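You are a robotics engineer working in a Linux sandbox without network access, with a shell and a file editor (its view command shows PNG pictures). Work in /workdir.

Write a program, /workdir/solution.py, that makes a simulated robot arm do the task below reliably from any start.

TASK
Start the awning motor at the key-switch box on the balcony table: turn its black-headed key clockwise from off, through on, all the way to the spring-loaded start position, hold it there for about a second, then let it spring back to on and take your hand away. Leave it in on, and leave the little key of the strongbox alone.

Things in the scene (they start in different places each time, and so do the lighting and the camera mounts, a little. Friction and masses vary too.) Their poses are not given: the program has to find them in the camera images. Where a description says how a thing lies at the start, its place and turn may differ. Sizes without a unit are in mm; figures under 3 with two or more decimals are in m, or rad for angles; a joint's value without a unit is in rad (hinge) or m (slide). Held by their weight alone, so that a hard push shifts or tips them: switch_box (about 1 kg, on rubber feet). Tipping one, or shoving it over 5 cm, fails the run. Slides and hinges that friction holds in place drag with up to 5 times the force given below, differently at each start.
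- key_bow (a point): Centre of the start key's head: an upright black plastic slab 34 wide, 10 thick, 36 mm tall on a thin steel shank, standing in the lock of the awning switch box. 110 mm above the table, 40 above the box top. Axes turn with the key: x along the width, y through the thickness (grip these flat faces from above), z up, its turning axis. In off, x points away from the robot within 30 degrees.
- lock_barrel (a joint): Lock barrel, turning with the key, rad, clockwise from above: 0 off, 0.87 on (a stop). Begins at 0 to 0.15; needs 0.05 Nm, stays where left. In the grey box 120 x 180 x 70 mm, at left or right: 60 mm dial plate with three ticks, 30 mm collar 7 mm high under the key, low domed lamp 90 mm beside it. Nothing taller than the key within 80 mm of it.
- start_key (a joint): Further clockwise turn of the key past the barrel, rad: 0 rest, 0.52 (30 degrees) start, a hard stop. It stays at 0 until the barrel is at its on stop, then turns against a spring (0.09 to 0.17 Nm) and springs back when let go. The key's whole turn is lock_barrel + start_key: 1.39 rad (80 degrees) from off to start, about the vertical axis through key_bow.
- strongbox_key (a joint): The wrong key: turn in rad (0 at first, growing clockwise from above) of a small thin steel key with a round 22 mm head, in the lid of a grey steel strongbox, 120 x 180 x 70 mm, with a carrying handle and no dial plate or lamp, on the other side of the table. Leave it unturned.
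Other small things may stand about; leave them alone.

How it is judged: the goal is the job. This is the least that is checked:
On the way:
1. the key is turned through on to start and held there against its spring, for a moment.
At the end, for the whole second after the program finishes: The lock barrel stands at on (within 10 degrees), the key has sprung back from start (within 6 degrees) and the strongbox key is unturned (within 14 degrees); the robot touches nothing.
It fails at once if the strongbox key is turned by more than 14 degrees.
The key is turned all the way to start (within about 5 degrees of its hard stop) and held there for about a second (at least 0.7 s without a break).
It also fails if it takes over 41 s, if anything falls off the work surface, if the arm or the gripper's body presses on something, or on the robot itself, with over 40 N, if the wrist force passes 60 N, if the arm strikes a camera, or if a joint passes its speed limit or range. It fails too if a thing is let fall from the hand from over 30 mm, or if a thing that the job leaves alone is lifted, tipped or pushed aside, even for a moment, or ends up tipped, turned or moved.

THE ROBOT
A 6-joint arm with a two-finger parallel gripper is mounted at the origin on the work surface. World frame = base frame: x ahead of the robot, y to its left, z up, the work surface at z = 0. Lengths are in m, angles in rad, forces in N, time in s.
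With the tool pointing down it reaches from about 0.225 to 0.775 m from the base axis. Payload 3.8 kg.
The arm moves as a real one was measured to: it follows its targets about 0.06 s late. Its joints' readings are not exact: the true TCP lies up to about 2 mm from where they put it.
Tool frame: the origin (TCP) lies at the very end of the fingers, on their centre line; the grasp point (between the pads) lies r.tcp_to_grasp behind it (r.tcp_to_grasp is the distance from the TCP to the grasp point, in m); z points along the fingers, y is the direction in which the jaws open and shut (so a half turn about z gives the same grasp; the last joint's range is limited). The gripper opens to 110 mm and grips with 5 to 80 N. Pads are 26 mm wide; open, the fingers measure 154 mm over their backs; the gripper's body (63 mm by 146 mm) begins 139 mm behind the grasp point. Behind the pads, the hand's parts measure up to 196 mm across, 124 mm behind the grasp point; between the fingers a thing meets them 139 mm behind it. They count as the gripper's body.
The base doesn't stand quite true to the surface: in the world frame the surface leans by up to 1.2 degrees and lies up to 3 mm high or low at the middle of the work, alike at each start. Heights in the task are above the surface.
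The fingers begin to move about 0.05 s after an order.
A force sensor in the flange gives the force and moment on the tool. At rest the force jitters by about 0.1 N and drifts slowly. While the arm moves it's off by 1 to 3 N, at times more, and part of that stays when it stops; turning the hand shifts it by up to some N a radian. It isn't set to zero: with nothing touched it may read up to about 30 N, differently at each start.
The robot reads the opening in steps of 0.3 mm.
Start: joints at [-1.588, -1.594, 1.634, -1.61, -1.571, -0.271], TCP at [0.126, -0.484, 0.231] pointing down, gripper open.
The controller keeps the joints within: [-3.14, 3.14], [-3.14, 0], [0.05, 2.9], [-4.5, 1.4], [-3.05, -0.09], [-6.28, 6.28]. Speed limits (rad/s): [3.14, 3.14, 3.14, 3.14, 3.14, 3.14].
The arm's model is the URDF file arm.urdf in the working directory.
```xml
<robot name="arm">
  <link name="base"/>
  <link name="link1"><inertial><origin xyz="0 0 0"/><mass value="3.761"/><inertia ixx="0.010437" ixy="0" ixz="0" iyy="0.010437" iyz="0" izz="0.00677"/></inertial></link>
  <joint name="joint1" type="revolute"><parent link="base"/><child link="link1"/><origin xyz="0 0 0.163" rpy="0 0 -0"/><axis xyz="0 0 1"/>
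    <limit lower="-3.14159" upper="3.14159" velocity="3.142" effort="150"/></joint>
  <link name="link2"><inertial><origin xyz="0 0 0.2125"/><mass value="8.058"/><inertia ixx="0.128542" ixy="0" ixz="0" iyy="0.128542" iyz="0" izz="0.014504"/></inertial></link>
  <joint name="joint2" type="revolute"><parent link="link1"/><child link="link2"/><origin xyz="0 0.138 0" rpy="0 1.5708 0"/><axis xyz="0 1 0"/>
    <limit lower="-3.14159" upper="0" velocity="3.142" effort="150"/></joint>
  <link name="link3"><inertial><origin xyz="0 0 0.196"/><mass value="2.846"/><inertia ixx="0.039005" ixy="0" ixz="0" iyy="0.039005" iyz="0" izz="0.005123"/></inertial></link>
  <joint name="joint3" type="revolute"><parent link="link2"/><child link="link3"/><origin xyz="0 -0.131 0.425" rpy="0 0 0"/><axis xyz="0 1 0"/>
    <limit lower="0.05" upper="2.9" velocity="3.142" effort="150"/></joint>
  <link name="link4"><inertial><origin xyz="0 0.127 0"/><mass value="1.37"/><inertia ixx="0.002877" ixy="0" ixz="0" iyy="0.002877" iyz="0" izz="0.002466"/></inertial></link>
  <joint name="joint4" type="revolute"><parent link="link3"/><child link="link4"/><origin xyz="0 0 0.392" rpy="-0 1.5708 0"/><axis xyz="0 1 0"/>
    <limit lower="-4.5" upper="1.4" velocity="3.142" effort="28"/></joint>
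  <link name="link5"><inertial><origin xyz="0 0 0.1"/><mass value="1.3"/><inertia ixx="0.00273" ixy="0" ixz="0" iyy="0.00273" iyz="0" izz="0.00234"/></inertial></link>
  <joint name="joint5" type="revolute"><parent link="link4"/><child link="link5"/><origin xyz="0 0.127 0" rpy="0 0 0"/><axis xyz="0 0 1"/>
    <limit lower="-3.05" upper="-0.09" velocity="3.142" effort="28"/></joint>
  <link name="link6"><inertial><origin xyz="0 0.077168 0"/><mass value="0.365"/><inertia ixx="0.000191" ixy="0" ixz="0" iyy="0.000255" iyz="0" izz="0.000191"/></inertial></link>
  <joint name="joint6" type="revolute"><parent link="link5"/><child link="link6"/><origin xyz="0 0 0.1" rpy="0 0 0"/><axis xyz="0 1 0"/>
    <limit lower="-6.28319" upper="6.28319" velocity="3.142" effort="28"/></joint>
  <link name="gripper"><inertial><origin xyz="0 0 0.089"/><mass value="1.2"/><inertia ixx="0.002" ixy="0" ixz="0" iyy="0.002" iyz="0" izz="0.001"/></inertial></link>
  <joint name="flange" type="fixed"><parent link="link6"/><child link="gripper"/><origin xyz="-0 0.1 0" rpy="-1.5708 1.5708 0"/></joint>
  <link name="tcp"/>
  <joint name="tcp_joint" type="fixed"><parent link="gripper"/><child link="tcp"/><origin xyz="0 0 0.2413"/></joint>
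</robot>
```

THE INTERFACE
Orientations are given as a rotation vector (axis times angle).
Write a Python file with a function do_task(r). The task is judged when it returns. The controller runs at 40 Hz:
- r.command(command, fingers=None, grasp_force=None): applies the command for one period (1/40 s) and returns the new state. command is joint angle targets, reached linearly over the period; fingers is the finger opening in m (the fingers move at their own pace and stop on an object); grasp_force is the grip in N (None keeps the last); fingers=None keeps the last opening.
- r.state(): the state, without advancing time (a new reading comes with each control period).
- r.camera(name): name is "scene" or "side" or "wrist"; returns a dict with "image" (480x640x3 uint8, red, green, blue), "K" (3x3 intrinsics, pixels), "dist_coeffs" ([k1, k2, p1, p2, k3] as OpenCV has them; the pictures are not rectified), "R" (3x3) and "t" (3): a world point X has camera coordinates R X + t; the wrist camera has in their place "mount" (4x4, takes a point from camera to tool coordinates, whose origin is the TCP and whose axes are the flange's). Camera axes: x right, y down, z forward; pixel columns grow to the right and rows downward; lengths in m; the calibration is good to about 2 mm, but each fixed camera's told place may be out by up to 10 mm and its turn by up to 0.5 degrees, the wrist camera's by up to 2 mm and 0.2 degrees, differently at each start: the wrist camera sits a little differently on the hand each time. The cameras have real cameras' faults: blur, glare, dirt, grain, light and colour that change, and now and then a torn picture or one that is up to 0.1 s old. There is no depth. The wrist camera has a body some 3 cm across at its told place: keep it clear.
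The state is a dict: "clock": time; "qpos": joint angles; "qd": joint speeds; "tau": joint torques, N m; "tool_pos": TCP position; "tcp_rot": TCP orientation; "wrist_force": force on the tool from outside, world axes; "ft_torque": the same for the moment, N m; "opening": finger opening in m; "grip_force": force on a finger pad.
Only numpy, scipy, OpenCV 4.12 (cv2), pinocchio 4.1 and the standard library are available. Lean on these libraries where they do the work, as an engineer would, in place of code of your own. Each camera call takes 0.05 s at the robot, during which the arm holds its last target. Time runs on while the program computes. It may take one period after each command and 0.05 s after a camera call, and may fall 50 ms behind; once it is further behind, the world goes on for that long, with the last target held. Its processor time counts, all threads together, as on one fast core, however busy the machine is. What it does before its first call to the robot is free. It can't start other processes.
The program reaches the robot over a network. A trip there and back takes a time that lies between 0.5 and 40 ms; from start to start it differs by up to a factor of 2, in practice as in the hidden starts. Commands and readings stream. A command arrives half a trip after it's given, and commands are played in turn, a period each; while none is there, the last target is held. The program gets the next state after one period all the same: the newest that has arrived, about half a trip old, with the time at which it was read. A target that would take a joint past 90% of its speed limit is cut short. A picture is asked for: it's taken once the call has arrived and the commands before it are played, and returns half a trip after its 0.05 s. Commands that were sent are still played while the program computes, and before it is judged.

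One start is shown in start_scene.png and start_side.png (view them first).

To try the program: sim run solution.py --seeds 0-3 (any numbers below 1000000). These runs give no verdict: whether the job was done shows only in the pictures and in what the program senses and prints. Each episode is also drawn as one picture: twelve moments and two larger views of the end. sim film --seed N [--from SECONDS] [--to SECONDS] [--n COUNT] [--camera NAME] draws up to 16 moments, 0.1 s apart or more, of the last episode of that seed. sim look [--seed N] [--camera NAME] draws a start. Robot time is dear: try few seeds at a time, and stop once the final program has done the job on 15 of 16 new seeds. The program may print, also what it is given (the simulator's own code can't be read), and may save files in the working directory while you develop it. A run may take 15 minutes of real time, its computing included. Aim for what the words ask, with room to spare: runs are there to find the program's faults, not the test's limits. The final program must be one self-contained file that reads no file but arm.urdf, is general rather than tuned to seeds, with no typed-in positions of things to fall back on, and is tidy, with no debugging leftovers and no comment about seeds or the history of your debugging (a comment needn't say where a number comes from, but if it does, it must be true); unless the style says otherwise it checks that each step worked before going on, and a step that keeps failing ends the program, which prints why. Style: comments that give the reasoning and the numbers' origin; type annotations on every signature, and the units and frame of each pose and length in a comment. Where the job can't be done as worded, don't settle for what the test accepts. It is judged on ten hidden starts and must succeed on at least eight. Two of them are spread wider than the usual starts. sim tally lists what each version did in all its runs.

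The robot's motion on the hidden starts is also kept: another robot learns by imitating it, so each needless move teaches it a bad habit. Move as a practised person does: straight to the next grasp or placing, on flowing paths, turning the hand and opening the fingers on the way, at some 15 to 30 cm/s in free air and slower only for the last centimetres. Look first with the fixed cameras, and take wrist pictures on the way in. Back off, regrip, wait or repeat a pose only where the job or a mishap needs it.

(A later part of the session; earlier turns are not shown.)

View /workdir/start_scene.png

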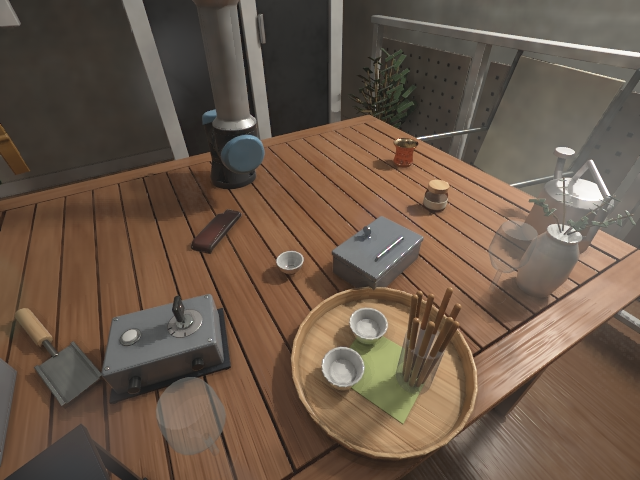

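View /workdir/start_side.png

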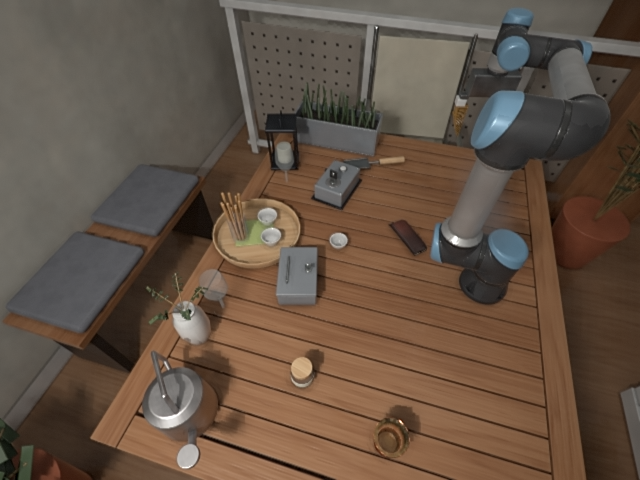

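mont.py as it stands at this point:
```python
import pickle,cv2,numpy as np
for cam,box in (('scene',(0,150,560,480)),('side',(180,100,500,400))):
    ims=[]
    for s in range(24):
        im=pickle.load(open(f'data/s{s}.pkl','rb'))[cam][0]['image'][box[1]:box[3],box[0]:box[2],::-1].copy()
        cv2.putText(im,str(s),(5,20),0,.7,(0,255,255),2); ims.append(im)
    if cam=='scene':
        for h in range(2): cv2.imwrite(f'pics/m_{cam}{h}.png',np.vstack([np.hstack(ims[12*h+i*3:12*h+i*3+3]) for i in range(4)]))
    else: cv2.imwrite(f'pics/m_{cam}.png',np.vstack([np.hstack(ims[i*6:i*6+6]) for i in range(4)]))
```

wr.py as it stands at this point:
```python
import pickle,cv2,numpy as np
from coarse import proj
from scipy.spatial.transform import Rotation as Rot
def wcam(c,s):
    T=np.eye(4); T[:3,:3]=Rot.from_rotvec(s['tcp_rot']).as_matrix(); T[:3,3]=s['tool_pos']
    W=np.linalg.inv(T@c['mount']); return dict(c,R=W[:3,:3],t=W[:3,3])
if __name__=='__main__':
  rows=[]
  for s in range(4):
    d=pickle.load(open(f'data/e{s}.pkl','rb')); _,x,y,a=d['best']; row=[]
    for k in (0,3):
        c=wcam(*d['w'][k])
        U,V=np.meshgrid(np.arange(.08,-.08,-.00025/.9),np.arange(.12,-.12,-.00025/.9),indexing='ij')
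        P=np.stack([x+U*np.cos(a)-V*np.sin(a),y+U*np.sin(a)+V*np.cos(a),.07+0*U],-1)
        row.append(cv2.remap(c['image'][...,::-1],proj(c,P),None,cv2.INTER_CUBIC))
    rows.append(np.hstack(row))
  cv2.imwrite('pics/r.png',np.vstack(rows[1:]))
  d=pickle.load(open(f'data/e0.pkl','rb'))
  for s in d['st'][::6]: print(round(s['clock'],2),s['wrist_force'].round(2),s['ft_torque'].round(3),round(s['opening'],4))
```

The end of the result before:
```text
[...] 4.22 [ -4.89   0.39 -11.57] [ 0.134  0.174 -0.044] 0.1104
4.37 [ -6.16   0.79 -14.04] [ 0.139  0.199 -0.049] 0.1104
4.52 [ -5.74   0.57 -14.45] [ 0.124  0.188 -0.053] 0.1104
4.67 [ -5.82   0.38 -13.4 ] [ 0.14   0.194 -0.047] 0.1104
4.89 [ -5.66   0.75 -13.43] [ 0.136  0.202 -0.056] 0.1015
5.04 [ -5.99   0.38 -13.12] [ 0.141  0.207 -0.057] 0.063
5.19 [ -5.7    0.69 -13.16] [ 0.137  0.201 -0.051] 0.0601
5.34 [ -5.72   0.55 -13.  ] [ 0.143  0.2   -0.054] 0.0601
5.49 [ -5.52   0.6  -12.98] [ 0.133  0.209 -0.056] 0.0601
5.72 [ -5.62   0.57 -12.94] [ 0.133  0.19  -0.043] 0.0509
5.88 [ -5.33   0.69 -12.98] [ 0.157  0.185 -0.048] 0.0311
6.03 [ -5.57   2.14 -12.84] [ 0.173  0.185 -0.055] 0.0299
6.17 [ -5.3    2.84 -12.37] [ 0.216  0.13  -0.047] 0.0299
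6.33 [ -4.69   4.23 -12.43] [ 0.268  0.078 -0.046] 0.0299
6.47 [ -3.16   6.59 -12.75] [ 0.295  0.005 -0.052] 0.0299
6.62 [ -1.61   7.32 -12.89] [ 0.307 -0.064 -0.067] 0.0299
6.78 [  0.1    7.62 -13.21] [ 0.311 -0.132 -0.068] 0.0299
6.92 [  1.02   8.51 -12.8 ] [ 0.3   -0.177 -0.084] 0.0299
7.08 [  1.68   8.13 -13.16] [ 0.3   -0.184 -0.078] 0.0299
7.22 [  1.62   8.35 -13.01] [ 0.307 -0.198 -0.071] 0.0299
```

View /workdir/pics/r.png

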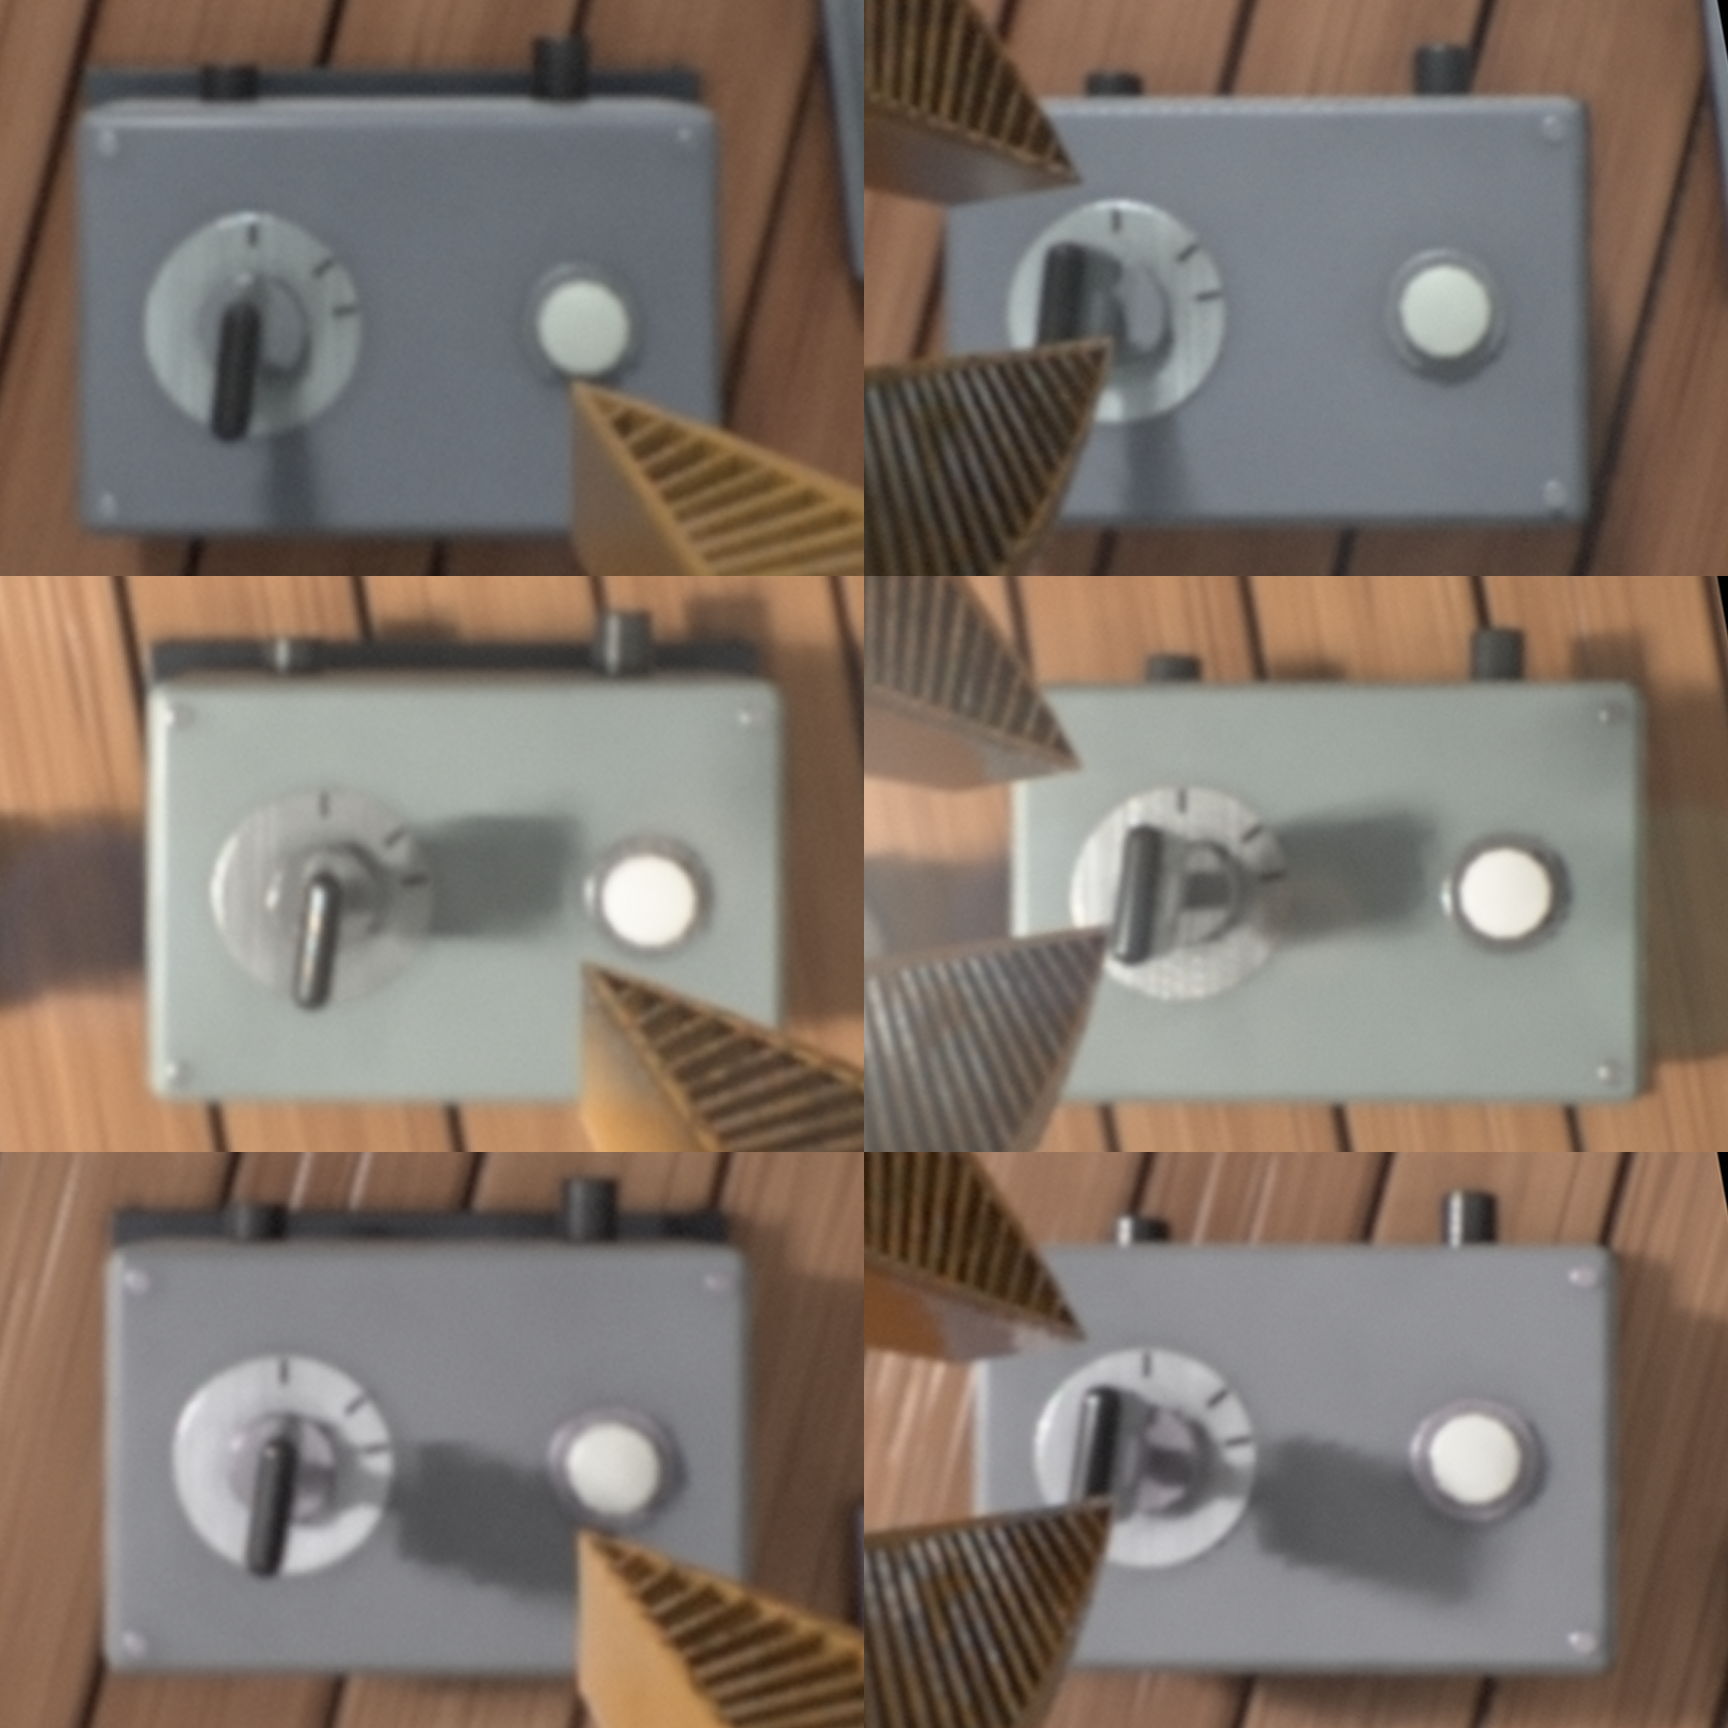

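```bash
cd /workdir; cat > solution.py <<'E'
"""Start the awning motor: turn the black key to start, hold it there, let it spring back to on.

The fixed cameras find the switch box and tell it from the strongbox. A wrist picture taken on
the way in gives the key's axis and turn. The hard stop is found by feel, and a last wrist
picture checks that the key stands at on.

Units are m, rad, s, N and N m unless said otherwise. Frames:
  world  the robot's base frame, z up.
  box    origin on the table under the key's axis, z up, x along the key's width in off (away
         from the robot); the lamp lies towards -y.
  tool   origin at the TCP, z along the fingers, y along the jaws' travel.
A yaw is anticlockwise from above, from world x; a key's turn is clockwise from off.
"""
from __future__ import annotations

from dataclasses import dataclass
from typing import Any

import cv2
import numpy as np
import pinocchio as pin
from scipy.interpolate import BPoly
from scipy.optimize import least_squares
from scipy.spatial.transform import Rotation

Array = np.ndarray
Robot = Any  # the interface object handed to do_task
State = dict[str, Any]

cv2.setNumThreads(1)  # all threads' time counts, so more of them gain nothing

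# The switch box as the task describes it (m, box frame; turns in rad).
LID_HALF = np.array([0.060, 0.090])
LID_Z = 0.070
KEY_Z = 0.110
KEY_HALF = np.array([0.017, 0.005, 0.018])
DIAL_RADIUS = 0.030
LAMP_Y = -0.090
TURN_ON = 0.87
TURN_START = 1.39
# Its details as measured in rectified pictures (m, box frame).
LID_Y = -0.040  # the lid's centre
RIM_Z = 0.065  # the lid's edges are rounded, so its outline lies a little below its top
DIAL_Z = 0.0715
LAMP_Z = 0.078
LAMP_RADIUS = 0.0125
PLATE_RIM = 0.005  # the middle of the black foot plate's rim, outside the walls

PERIOD = 1 / 40  # s
CRUISE = 0.28  # m/s in free air
LOOK_HEIGHT = 0.060  # m, TCP over the key's centre: the fingertips clear the key by 42 mm
OPENING = 0.060  # m: 25 mm clear on each side of the key, and dial and lamp stay in view
GRIP = 40.0  # N: across 26 mm pads this carries about 1 N m, well over what the key needs
LAST_START = 28.0  # s: a try takes under 10 s and the job must end within 41 s


class StepFailed(Exception):
    """A step did not work, and trying again is of no use."""


def yaw_matrix(yaw: float) -> Array:
    """Rotation (3x3) by yaw (rad) about z."""
    return pin.rpy.rpyToMatrix(0.0, 0.0, float(yaw))


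def to_world(pose: Array, points: Array) -> Array:
    """Box-frame points (..., 3; m) in the world, for a box pose (x, y, z in m, yaw; world)."""
    return points @ yaw_matrix(pose[3]).T + pose[:3]


def grid(xs: Array, ys: Array, z: float) -> Array:
    """Level grid of points (len(xs), len(ys), 3), in the units and frame of its arguments."""
    return np.stack(np.broadcast_arrays(xs[:, None], ys[None, :], z), axis=-1)


def circle(count: int) -> Array:
    """Level unit vectors (count, 3), evenly spread over a full turn."""
    angles = np.linspace(0, 2 * np.pi, count, endpoint=False)
    return np.column_stack([np.cos(angles), np.sin(angles), np.zeros(count)])


# ------------------------------------------------------------------------------------ cameras

@dataclass
class View:
    """A picture with its calibration; a world point X (m) has camera coordinates R X + t."""

    image: Array  # RGB, float32, 0 to 255
    K: Array
    distortion: Array
    R: Array
    t: Array
    fingers: Array | None = None  # wrist camera only: 1 where a finger hides the scene

    def centre(self) -> Array:
        """The camera's place (m, world)."""
        return -self.R.T @ self.t

    def project(self, points: Array) -> Array:
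        """Pixels (..., 2) of world points (..., 3; m).

        Written out because cv2.projectPoints also builds Jacobians, too slow for whole grids.
        """
        local = points @ self.R.T + self.t
        x, y = local[..., 0] / local[..., 2], local[..., 1] / local[..., 2]
        k1, k2, p1, p2, k3 = self.distortion
        r2 = x * x + y * y
        radial = 1 + r2 * (k1 + r2 * (k2 + r2 * k3))
        u = x * radial + 2 * p1 * x * y + p2 * (r2 + 2 * x * x)
        v = y * radial + 2 * p2 * x * y + p1 * (r2 + 2 * y * y)
        return np.stack([self.K[0, 0] * u + self.K[0, 2], self.K[1, 1] * v + self.K[1, 2]], -1)

    def sample(self, layer: Array, points: Array) -> Array:
        """Values of a picture-sized layer where the world points (rows, columns, 3; m) appear."""
        return cv2.remap(layer, self.project(points).astype(np.float32), None, cv2.INTER_LINEAR,
                         borderMode=cv2.BORDER_REPLICATE)

    def brightness(self) -> Array:
        """Log brightness, whose differences do not depend on the exposure; +8 calms dark grain."""
        return np.log(cv2.GaussianBlur(cv2.cvtColor(self.image, cv2.COLOR_RGB2GRAY), (0, 0), 0.8) + 8)


def fixed_view(shot: dict[str, Any]) -> View:
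    """The view of a fixed camera's picture."""
    return View(shot["image"].astype(np.float32), shot["K"], shot["dist_coeffs"], shot["R"], shot["t"])


def wrist_view(shot: dict[str, Any], state: State) -> View:
    """The view of a wrist picture, taken with the arm as in state."""
    tool = pin.SE3(Rotation.from_rotvec(state["tcp_rot"]).as_matrix(), np.array(state["tool_pos"]))
    world_to_camera = np.linalg.inv(tool.homogeneous @ shot["mount"])
    view = View(shot["image"].astype(np.float32), shot["K"], shot["dist_coeffs"],
                world_to_camera[:3, :3], world_to_camera[:3, 3], np.zeros(shot["image"].shape[:2], np.uint8))
    # A finger is a wedge, 26 mm wide and some 35 mm thick 120 mm from its tip; these corners
    # (m, tool frame, y from the pad's face) wrap it with a few mm to spare.
    wedge = np.array([[x, y, z] for x in (-0.016, 0.016)
                      for y, z in ((-0.003, 0.002), (0.006, 0.002), (-0.003, -0.12), (0.045, -0.12))])
    for side in (-1, 1):
        corners = (wedge + [0, state["opening"] / 2, 0]) * [1, side, 1]
        pixels = view.project(corners @ tool.rotation.T + tool.translation)
        cv2.fillConvexPoly(view.fingers, cv2.convexHull(pixels.round().astype(np.int32)), 1)
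    return view


# ------------------------------------------------------- finding the box with the fixed cameras

def grey_lids(views: list[View]) -> list[Array]:
    """Box poses (x, y, z in m, yaw; world) of all that looks like a grey 120 x 180 mm lid.

    Grey is told from the wood by its red-to-blue ratio, which shadows hardly change. Drawn on
    the plane of the lids, the two pictures agree only on things that lie in that plane.
    """
    cell = 0.004  # m
    plane = grid(np.arange(0.15, 0.90, cell), np.arange(-0.60, 0.60, cell), LID_Z)  # the reach ahead
    grey = np.ones(plane.shape[:2], np.float32)
    for view in views:
        colour = cv2.GaussianBlur(view.image, (0, 0), 1.0) + 8
        warmth = view.sample(np.log(colour[..., 0] / colour[..., 2]), plane)
        steel, wood = np.percentile(warmth, [3, 55])  # most of the plane shows wood
        grey = np.minimum(grey, np.clip((wood - warmth) / (wood - steel), 0, 1).astype(np.float32))

    span = np.arange(-32, 33) * cell
    yaws = np.radians(np.arange(-60, 61, 5))  # twice the 30 degrees that the task allows
    scores = []
    for yaw in yaws:
        outside = (np.abs(grid(span, span, 0.0) @ yaw_matrix(yaw))[..., :2] - LID_HALF).max(-1)
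        lid, border = outside < 0, (outside > 0) & (outside < 0.02)
        scores.append(cv2.filter2D(grey, -1, (lid / lid.sum() - border / border.sum()).astype(np.float32)))
    best, best_yaw = np.max(scores, axis=0), yaws[np.argmax(scores, axis=0)]

    poses = []
    while len(poses) < 5 and best.max() > 0.3:  # 1 would be a perfect lid; real ones reach 0.5 to 0.85
        row, column = np.unravel_index(best.argmax(), best.shape)
        yaw = best_yaw[row, column]
        poses.append(np.append(plane[row, column] - yaw_matrix(yaw) @ [0, LID_Y, LID_Z], yaw))
        cv2.circle(best, (int(column), int(row)), round(0.1 / cell), 0, -1)  # boxes cannot overlap
    return poses


def switch_marks(view: View, brightness: Array, pose: Array) -> tuple[float, Array]:
    """How clearly a view shows the switch box's marks near a box pose, and the shift (m, world).

    The marks, none of which the strongbox has: a pale lamp, a black key head and a black foot
    plate, with plain lid around them. Each is a contrast in log brightness, capped so that a
    single glint or shadow cannot decide. Each camera gets a shift of its own, as its told pose
    may be some 15 mm out at the box.
    """
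    span = np.arange(-0.020, 0.0201, 0.002)
    shifts = grid(span, span, 0.0).reshape(-1, 1, 3)

    def seen(points: Array) -> Array:
        """Log brightness (shifts, points) at box-frame points (m)."""
        return view.sample(brightness, to_world(pose, points.reshape(-1, 3)) + shifts)

    lid = seen(grid(np.array([-0.045, 0.045]), LID_Y + np.linspace(-0.07, 0.07, 6), LID_Z))
    level = np.median(lid, axis=1)
    lamp = seen(0.006 * circle(6) + [0, LAMP_Y, LAMP_Z]).mean(1)
    bezel = np.median(seen(0.020 * circle(10) + [0, LAMP_Y, LID_Z]), axis=1)
    head = seen(np.array([[x, 0, KEY_Z + z] for x in (-0.009, 0.009) for z in (-0.009, 0, 0.009)])).mean(1)

    # The plate shows along the wall that faces the camera most squarely.
    towards = (view.centre() - pose[:3]) @ yaw_matrix(pose[3])
    axis = int(np.abs(towards[:2]).argmax())
    outward, along = np.eye(3)[axis] * np.sign(towards[axis]), np.eye(3)[1 - axis]
    foot = [0, LID_Y, 0] + outward * LID_HALF[axis] + np.linspace(-0.8, 0.8, 7)[:, None] * along * LID_HALF[1 - axis]
    plate = np.median(seen(foot + outward * 0.02) - seen(foot + outward * PLATE_RIM + [0, 0, 0.004]), axis=1)

    marks = np.array([(lamp - np.maximum(bezel, level)) / 0.4, (level - head) / 0.8, plate / 0.8])
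    score = np.tanh(marks).sum(0)
    return float(score.max()), shifts[score.argmax(), 0]


def rank_boxes(views: list[View]) -> list[tuple[float, Array]]:
    """(score, box pose; m, world) of each grey box, the likeliest switch box first."""
    layers = [view.brightness() for view in views]
    ranked = []
    for pose in grey_lids(views):
        scores, shifts = zip(*(switch_marks(view, layer, pose) for view, layer in zip(views, layers)))
        ranked.append((float(np.mean(scores)), pose + np.append(np.mean(shifts, axis=0), 0)))
    return sorted(ranked, key=lambda entry: -entry[0])


# ---------------------------------------------------------- measuring it with the wrist camera

def box_outline() -> tuple[Array, Array, Array]:
    """Points (m, box frame) on the edges seen from above, their outward normals and their parts.

    The parts are numbered: 0 the lid's rim, 1 the dial plate, 2 the lamp.
    """
    points, normals = [], []
    for outward in circle(4).round():
        along = np.array([-outward[1], outward[0], 0])
        reach = np.abs(along[:2]) @ LID_HALF - 0.010  # short of the rounded corners
        middle = [0, LID_Y, RIM_Z] + outward * (np.abs(outward[:2]) @ LID_HALF)
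        for step in np.arange(-reach, reach + 1e-6, 0.005):
            points.append(middle + step * along)
            normals.append(outward)
    dial, lamp = circle(48), circle(24)
    return (np.vstack([points, DIAL_RADIUS * dial + [0, 0, DIAL_Z], LAMP_RADIUS * lamp + [0, LAMP_Y, LAMP_Z]]),
            np.vstack([normals, dial, lamp]), np.repeat([0, 1, 2], [len(points), len(dial), len(lamp)]))


OUTLINE, NORMALS, PARTS = box_outline()
# RGB to (brightness, red minus blue). The second weighs more: it sets grey off from wood and
# ignores most of a shadow's edge.
EDGE_COLOURS = np.array([[1 / 3, 1 / 3, 1 / 3], [1.5, 0.0, -1.5]], np.float32)


def match_outline(view: View, colours: Array, guess: Array) -> Array:
    """The box pose (m, world) within 40 mm and 15 degrees of guess that best explains the edges."""
    cell, reach = 0.002, 20  # m; cells of search to each side
    half = np.array([45, 75])  # cells: holds the outline at any of the yaws tried
    plane = to_world(guess, grid(*(np.arange(-n - reach, n + reach + 1) * cell for n in half), LID_Z))
    patch = cv2.GaussianBlur(view.sample(colours, plane), (0, 0), 0.8)
    slope = np.gradient(patch, axis=0) + 1j * np.gradient(patch, axis=1)
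    # Squaring doubles the angle, so an edge counts the same whichever side is the lighter.
    edges = (slope ** 2).sum(-1)
    edges /= np.abs(edges) + np.percentile(np.abs(edges), 70) + 1e-6
    edges[view.sample(view.fingers, plane) > 0] = 0
    field = np.dstack([edges.real, edges.imag]).astype(np.float32)

    found = []
    for yaw in np.radians(np.arange(-15, 16, 1.5)):
        rows, columns = ((OUTLINE @ yaw_matrix(yaw).T)[:, :2] / cell + half).round().astype(int).T
        doubled = 2 * (np.arctan2(NORMALS[:, 1], NORMALS[:, 0]) + yaw)
        windows = np.lib.stride_tricks.sliding_window_view(field, (2 * reach + 1, 2 * reach + 1), axis=(0, 1))
        score = np.tensordot(np.column_stack([np.cos(doubled), np.sin(doubled)]), windows[rows, columns], 2)
        row, column = np.unravel_index(score.argmax(), score.shape)
        found.append((score.max(), (row - reach) * cell, (column - reach) * cell, yaw))
    _, x, y, yaw = max(found)
    return np.append(to_world(guess, np.array([x, y, 0.0])), guess[3] + yaw)


def snap_outline(view: View, colours: Array, pose: Array, reach: float) -> tuple[Array, Array]:
    """Fit the box pose (m, world) to the strongest edges within reach (m) of its outline.

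    Also returns, for each part, the share of its visible points that lie on an edge.
    """
    step = 0.00025  # m, about a third of a pixel
    offsets = np.arange(-reach, reach + step / 2, step)
    across = to_world(pose, OUTLINE[:, None] + offsets[:, None] * NORMALS[:, None])
    strength = np.linalg.norm(np.gradient(view.sample(colours, across), axis=1), axis=-1)
    strength = cv2.GaussianBlur(strength, (7, 1), 1.5)
    visible = ~view.sample(view.fingers, across).any(axis=1)
    peak = strength.argmax(axis=1)
    used = visible & (peak > 0) & (peak < len(offsets) - 1)
    pixels = view.project(across[used, peak[used]])
    normals = view.project(across[used, -1]) - view.project(across[used, 0])
    normals /= np.linalg.norm(normals, axis=1, keepdims=True)

    def misses(trial: Array) -> Array:
        """Pixels from each edge to the outline, and a weak pull of the height to the table's."""
        errors = ((view.project(to_world(trial, OUTLINE[used])) - pixels) * normals).sum(1)
        return np.append(errors, trial[2] / 0.01)

    fit = least_squares(misses, pose, loss="cauchy", f_scale=0.6, x_scale=[1, 1, 3, 10], xtol=1e-4, ftol=1e-4)
    on_edge = PARTS[used][np.abs(fit.fun[:-1]) < 1.2]
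    return fit.x, np.bincount(on_edge, minlength=3) / np.maximum(np.bincount(PARTS[visible], minlength=3), 1)


def key_turn(view: View, pose: Array) -> tuple[float, float]:
    """The key's turn (rad) on a box at pose (m, world), and how dark its head shows.

    Tries each turn for the one at which the head's top is darkest against what lies beside it.
    """
    turns = np.radians(np.arange(-20, 100, 1.0))
    brightness = view.brightness()
    top = KEY_Z + KEY_HALF[2] - 0.004  # the top is rounded
    lengthwise = np.linspace(-0.014, 0.014, 15)

    def strip(ys: list[float]) -> Array:
        """Mean log brightness, for each turn, along lines at ys (m) from the head's mid-plane."""
        points = grid(lengthwise, np.array(ys), top).reshape(-1, 3)
        turned = np.array([points @ yaw_matrix(-turn).T for turn in turns])
        return view.sample(brightness, to_world(pose, turned)).mean(1)

    contrast = strip([-0.0065, 0.0065]) - strip([-0.003, 0.003])
    return float(turns[contrast.argmax()]), float(contrast.max())


@dataclass
class Sighting:
    """What a wrist picture shows of the switch box."""

    pose: Array  # the box's x, y, z (m) and yaw, world
    turn: float  # the key's, rad


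def sight_box(view: View, guess: Array) -> Sighting | None:
    """Measure the switch box near the pose guess (m, world); None if the picture shows none there."""
    colours = cv2.GaussianBlur(cv2.transform(view.image, EDGE_COLOURS), (0, 0), 0.8)
    pose = match_outline(view, colours, guess)
    for reach in (0.005, 0.003, 0.0025):
        pose, shares = snap_outline(view, colours, pose, reach)
    turn, darkness = key_turn(view, pose)
    print("SIGHT", np.round(pose, 4), shares.round(2), round(turn, 3), round(darkness, 2))
    if shares.min() < 0.4 or darkness < 0.1:
        return None
    return Sighting(pose, turn)


# -------------------------------------------------------------------------------------- motion

def progress(distance: float, speed: float, ramp: float, end_speed: float = 0.0) -> Array:
    """Distance covered after each period of a move from rest, with cosine ramps of ramp (s).

    Distance is in m or rad, and the top and end speeds are in the same per s.
    """
    duration = max(2 * ramp, ramp + (distance - end_speed * ramp / 2) / speed)
    times = np.arange(0.5, np.ceil(duration / PERIOD)) * PERIOD
    rise, fall = (0.5 - 0.5 * np.cos(np.pi * np.clip(t / ramp, 0, 1)) for t in (times, times[::-1]))
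    tail, body = end_speed * (1 - fall) * PERIOD, rise * fall
    return np.cumsum(tail + body * (distance - tail.sum()) / body.sum())


class Arm:
    """The arm with its hand pointing down, steered by the TCP's place (m, world) and a yaw.

    The yaw is that of tool -x, where the wrist camera sits. With the hand at the key's yaw the
    pads face the key's flats, and the camera is on the side away from the robot.
    """

    def __init__(self, robot: Robot) -> None:
        self.model = pin.buildModelFromUrdf("arm.urdf")
        self.data = self.model.createData()
        self.tcp = self.model.getFrameId("tcp")
        self.robot = robot
        self.state: State = robot.state()
        self.joints = np.array(self.state["qpos"])  # the last target, as are place and yaw
        self.place = np.array(self.state["tool_pos"])
        camera_side = -self.rotation()[:, 0]
        self.yaw = float(np.arctan2(camera_side[1], camera_side[0]))
        self.bias = np.zeros((2, 3))  # force and moment, tool frame

    def rotation(self) -> Array:
        """The tool's measured orientation (3x3, world)."""
        return Rotation.from_rotvec(self.state["tcp_rot"]).as_matrix()

    def step(self, place: Array, yaw: float, opening: float | None = None) -> None:
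        """Command the TCP's place (m, world), the yaw and the opening (m) for one period."""
        wanted = yaw_matrix(yaw) @ np.diag([-1.0, 1.0, -1.0])
        joints = self.joints.copy()
        for _ in range(10):  # Newton steps from the last target, which is always near
            jacobian = pin.computeFrameJacobian(self.model, self.data, joints, self.tcp, pin.LOCAL_WORLD_ALIGNED)
            tool = pin.updateFramePlacement(self.model, self.data, self.tcp)
            error = np.append(place - tool.translation, pin.log3(wanted @ tool.rotation.T))
            if np.linalg.norm(error) < 1e-6:
                break
            joints += np.linalg.solve(jacobian, error)
        else:
            raise StepFailed(f"the place {np.round(place, 3)} is out of reach")
        self.joints, self.place, self.yaw = joints, np.array(place), yaw
        self.state = self.robot.command(joints, fingers=opening, grasp_force=GRIP)

    def wrench(self) -> Array:
        """Force (N) and moment (N m) on the tool as rows, world axes, less the sensor's bias."""
        return np.array([self.state["wrist_force"], self.state["ft_torque"]]) - self.bias @ self.rotation().T

    def tare(self, states: list[State]) -> None:
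        """Take the bias from states read with nothing touched. It turns with the hand."""
        self.bias = np.mean([Rotation.from_rotvec(s["tcp_rot"]).inv().apply([s["wrist_force"], s["ft_torque"]])
                             for s in states], axis=0)

    def path(self, controls: list[Array], yaw: float, speed: float, ramp: float) -> list[tuple[Array, float]]:
        """(place, yaw) for each period along a Bezier curve from here through controls (m, world)."""
        curve = BPoly(np.array([self.place, *controls])[:, None], [0, 1])
        knots = np.linspace(0, 1, 400)
        lengths = np.append(0, np.cumsum(np.linalg.norm(np.diff(curve(knots), axis=0), axis=1)))
        covered = progress(lengths[-1], speed, ramp)
        places = curve(np.interp(covered, lengths, knots))
        share = np.clip(covered / (0.9 * lengths[-1]), 0, 1)  # the hand is turned before it arrives
        yaws = self.yaw + (yaw - self.yaw) * share ** 2 * (3 - 2 * share)
        return list(zip(places, yaws))

    def give(self, yaw: float, opening: float | None = None) -> None:
        """One period at yaw, giving way sideways to the key so that the box is not dragged."""
        force = self.wrench()[0] * [1, 1, 0]
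        size = np.linalg.norm(force)
        speed = 0.0008 * np.clip(size - 1.0, 0, 10)
        self.step(self.place + force / (size + 1e-9) * speed * PERIOD, yaw, opening)


# ------------------------------------------------------------------------------------- the job

def find_boxes(arm: Arm) -> list[Array]:
    """Poses (m, world) that may be the switch box's, the likeliest first."""
    for _ in range(3):
        ranked = rank_boxes([fixed_view(arm.robot.camera(name)) for name in ("scene", "side")])
        print("RANK", [(round(s, 2), p.round(3).tolist()) for s, p in ranked])
        if ranked:
            return [pose for _, pose in ranked[:2]]
    raise StepFailed("the fixed cameras show no switch box")


def look(arm: Arm, guess: Array) -> Sighting | None:
    """Measure the box under the hand, near the pose guess (m, world); a bad picture is retaken."""
    for _ in range(4):
        shot = arm.robot.camera("wrist")
        arm.state = arm.robot.state()
        sighting = sight_box(wrist_view(shot, arm.state), guess)
        if sighting is not None:
            return sighting
    return None


def approach(arm: Arm, poses: list[Array]) -> Sighting:
    """Sweep in over the first of the box poses (m, world) that proves to be the switch box."""
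    for pose in poses:
        above = to_world(pose, np.array([0, 0, KEY_Z + LOOK_HEIGHT]))
        # The curve ends straight down, so a picture that is a little old is not out sideways.
        bend = above + [0, 0, 0.06]
        for place, yaw in arm.path([bend, bend, above], pose[3] - 0.075, CRUISE, 0.6):
            arm.step(place, yaw, OPENING)
        sighting = look(arm, pose)
        if sighting is not None:
            return sighting
    raise StepFailed("the wrist camera finds no box with a dial, a lamp and a black key")


def take_key(arm: Arm, box: Sighting) -> bool:
    """Lower the hand around the key's head and close on it. False if it is not in the grip."""
    grasp = to_world(box.pose, np.array([0, 0, KEY_Z - arm.robot.tcp_to_grasp + 0.002]))
    over = grasp + [0, 0, 0.045]
    path = arm.path([over, over, grasp], box.pose[3] - box.turn, 0.16, 0.4)
    arm.tare([arm.state])
    states = []
    for index, (place, yaw) in enumerate(path):
        arm.step(place, yaw, np.interp(index, [0, len(path) - 1], [OPENING, 0.024]))
        states.append(arm.state)
        if np.linalg.norm(arm.wrench()[0]) > 10:
            return False
    for opening in np.linspace(0.024, 0.016, 4):
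        arm.step(arm.place, arm.yaw, opening)
        states.append(arm.state)
    arm.tare(states[-3:])
    for opening in np.linspace(0.015, 0.006, 10):
        arm.give(arm.yaw, opening)
    for _ in range(20):
        arm.give(arm.yaw, 0.0)
        if arm.state["grip_force"] > 0.7 * GRIP:
            break
    return 0.006 < arm.state["opening"] < 0.014


def turn_to_start(arm: Arm, box: Sighting) -> bool:
    """Turn the gripped key to its hard stop and hold it there. False if the stop is not felt."""
    creep = 0.2
    stop_yaw = box.pose[3] - TURN_START
    first = arm.yaw
    for turned in progress(first - stop_yaw - 0.03, 1.3, 0.4, creep):
        arm.give(first - turned)
    while arm.wrench()[1, 2] < 0.35:
        if arm.yaw < stop_yaw - 0.15:
            return False
        arm.give(arm.yaw - creep * PERIOD)
    for _ in range(40):
        arm.give(arm.yaw)
    return True


def let_go(arm: Arm) -> None:
    """Open the fingers, so that the key springs back, and lift the hand clear."""
    for opening in np.linspace(0.010, 0.036, 14):
        arm.step(arm.place, arm.yaw, opening)
    for place, yaw in arm.path([arm.place + [0, 0, 0.08]], arm.yaw, 0.2, 0.4):
        arm.step(place, yaw, OPENING)


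def do_task(r: Robot) -> None:
    """Do the job, or print why it could not be done."""
    arm = Arm(r)
    try:
        box = approach(arm, find_boxes(arm))
        print("T", arm.state["clock"])
        print("take", take_key(arm, box), arm.state["clock"])
        print("turn", turn_to_start(arm, box), arm.state["clock"])
        let_go(arm)
        look(arm, box.pose)
    except StepFailed as failure:
        print(f"Stopped: {failure}.")
E
cat > off1.py <<'E'
import pickle,time,numpy as np,solution as S
np.set_printoptions(suppress=True)
for s in range(24):
    d=pickle.load(open(f'data/s{s}.pkl','rb')); t=time.time()
    o=S.rank_boxes([S.fixed_view(d[n][0]) for n in('scene','side')])
    print(s,round(time.time()-t,2),[(round(a,2),p[[0,1,3]].round(2).tolist()) for a,p in o])
for s in range(4):
    d=pickle.load(open(f'data/e{s}.pkl','rb'))
    g=S.rank_boxes([S.fixed_view(c) for c in d['cams']])[0][1]; print(s,g.round(4))
    for w in d['w']:
        t=time.time(); S.sight_box(S.wrist_view(*w),g)
    print(time.time()-t)
E
python3 off1.py
```

```text
0 0.16 [(1.59, [0.62, 0.35, 0.35]), (0.48, [0.74, 0.6, 1.05]), (0.45, [0.52, -0.17, 0.17]), (0.4, [0.75, 0.43, 1.05])]
1 0.14 [(2.28, [0.51, -0.27, 0.26]), (0.48, [0.65, 0.31, -0.26])]
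2 0.14 [(2.21, [0.56, 0.3, -0.17]), (0.51, [0.63, -0.18, -0.35]), (0.43, [0.76, 0.61, 1.05]), (0.27, [0.8, -0.5, -0.44]), (0.09, [0.54, -0.54, 0.0])]
3 0.14 [(2.29, [0.54, -0.24, 0.26]), (0.54, [0.55, 0.25, 0.0]), (0.49, [0.76, 0.6, 1.05]), (0.15, [0.87, -0.4, 1.05]), (0.06, [0.59, -0.54, -0.61])]
4 0.13 [(2.31, [0.41, 0.27, 0.52]), (0.74, [0.53, -0.1, -0.17]), (0.62, [0.74, 0.59, 1.05])]
5 0.14 [(2.19, [0.45, -0.1, 0.0]), (0.87, [0.59, 0.34, -0.44]), (0.21, [0.82, 0.48, 0.0])]
6 0.13 [(1.69, [0.49, 0.29, 0.0]), (0.66, [0.73, -0.18, -0.26])]
7 0.13 [(2.25, [0.44, -0.17, 0.0]), (0.44, [0.55, 0.37, 0.44])]
8 0.14 [(1.74, [0.54, 0.34, 0.0]), (0.49, [0.49, -0.08, 0.17]), (0.45, [0.54, -0.56, 0.0]), (0.38, [0.85, -0.4, 1.05]), (0.09, [0.76, -0.53, -0.52])]
9 0.13 [(2.04, [0.49, -0.17, 0.0]), (0.45, [0.59, 0.23, 0.26]), (0.34, [0.75, -0.49, -0.52]), (-0.11, [0.7, -0.57, -0.61])]
10 0.13 [(2.04, [0.5, 0.37, 0.0]), (0.43, [0.5, -0.3, 0.26])]
11 0.13 [(2.37, [0.41, 0.16, -0.52]), (0.41, [0.49, -0.25, -0.79])]
12 0.14 [(2.01, [0.48, -0.17, -0.35]), (0.52, [0.14, -0.02, 0.0]), (0.45, [0.49, 0.22, -0.17]), (0.37, [0.87, -0.37, 1.05]), (0.28, [0.55, -0.55, 0.0])]
13 0.13 [(2.22, [0.58, 0.34, -0.52]), (0.5, [0.57, -0.26, -0.17]), (0.13, [0.58, -0.56, -0.61])]
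14 0.13 [(2.28, [0.49, -0.23, 0.26]), (0.63, [0.79, 0.64, 0.0]), (0.55, [0.6, 0.23, 0.17]), (0.34, [0.75, -0.52, -0.52])]
15 0.13 [(2.43, [0.57, 0.25, 0.0]), (0.57, [0.49, -0.31, -0.44])]
16 0.14 [(1.84, [0.69, -0.18, -0.09]), (0.99, [0.16, -0.06, 0.0]), (0.78, [0.87, -0.39, 1.05]), (0.72, [0.46, 0.27, 0.52]), (0.25, [0.78, 0.61, 0.0])]
17 0.13 [(1.95, [0.45, 0.23, 0.0]), (0.36, [0.5, -0.07, 0.52])]
18 0.13 [(1.96, [0.56, -0.09, -0.44]), (0.92, [0.15, -0.03, 0.0]), (0.38, [0.78, -0.5, -0.52]), (0.26, [0.59, 0.31, 0.0])]
19 0.14 [(2.36, [0.45, -0.08, -0.26]), (0.43, [0.75, 0.6, 1.05]), (0.37, [0.45, 0.18, 0.17]), (0.27, [0.84, -0.38, 1.05]), (0.05, [0.75, -0.53, -0.52])]
20 0.14 [(2.38, [0.52, -0.17, 0.17]), (0.63, [0.74, 0.59, 1.05]), (0.41, [0.46, 0.31, 0.17])]
21 0.14 [(1.49, [0.59, 0.26, -0.26]), (0.63, [0.74, 0.61, 1.05]), (0.48, [0.61, -0.19, -0.7]), (0.15, [0.75, 0.43, 1.05])]
22 0.14 [(2.26, [0.48, -0.18, -0.17]), (0.69, [0.8, 0.63, -1.05]), (0.39, [0.56, 0.25, 0.7]), (0.26, [0.49, 0.35, 0.61]), (0.2, [0.56, -0.56, 0.0])]
23 0.13 [(2.32, [0.56, 0.37, -0.26]), (0.52, [0.49, -0.14, -0.44]), (0.07, [0.76, -0.53, -0.52])]
0 [0.6223 0.3486 0.     0.3491]
SIGHT [ 0.6255  0.3457 -0.002   0.3595] [0.98 0.79 0.71] 0.14 0.34
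SIGHT [ 0.6256  0.3456 -0.0022  0.3607] [0.96 0.75 0.83] 0.122 0.59
SIGHT [ 0.6257  0.3456 -0.0021  0.3601] [0.96 0.73 0.62] 0.14 0.41
SIGHT [ 0.6265  0.3472 -0.0036  0.3615] [0.83 0.55 0.96] 0.14 0.45
0.04466128349304199
1 [ 0.5086 -0.2734  0.      0.2618]
SIGHT [ 0.5025 -0.2706  0.0022  0.2685] [0.72 0.85 0.83] 0.14 0.65
SIGHT [ 0.5026 -0.2706  0.0024  0.2699] [0.72 0.79 0.55] 0.14 0.69
SIGHT [ 0.5026 -0.2706  0.0021  0.2695] [0.67 0.81 0.7 ] 0.122 0.7
SIGHT [ 0.5051 -0.2705  0.0021  0.2638] [0.65 0.88 0.75] 0.122 0.48
0.04342150688171387
2 [ 0.5569  0.3044  0.     -0.1745]
SIGHT [ 0.5475  0.2998 -0.0057 -0.1759] [0.89 0.42 1.  ] 0.157 0.23
SIGHT [ 0.548   0.3    -0.0044 -0.1771] [0.66 0.52 1.  ] 0.14 0.42
SIGHT [ 0.548   0.3    -0.0046 -0.1752] [0.62 0.54 1.  ] 0.14 0.27
SIGHT [ 0.5498  0.3015 -0.005  -0.1767] [0.76 0.88 1.  ] 0.122 0.37
0.0431370735168457
3 [ 0.5396 -0.2374  0.      0.2618]
SIGHT [ 0.5356 -0.2333  0.0012  0.2598] [0.78 0.94 0.89] 0.157 0.7
SIGHT [ 0.5359 -0.2333  0.0015  0.2595] [0.64 0.9  0.86] 0.157 0.75
SIGHT [ 0.5359 -0.2334  0.0015  0.2648] [0.59 0.9  0.71] 0.175 0.75
SIGHT [ 0.5367 -0.2333  0.0014  0.2559] [0.73 0.97 0.71] 0.087 0.5
0.04171013832092285
```

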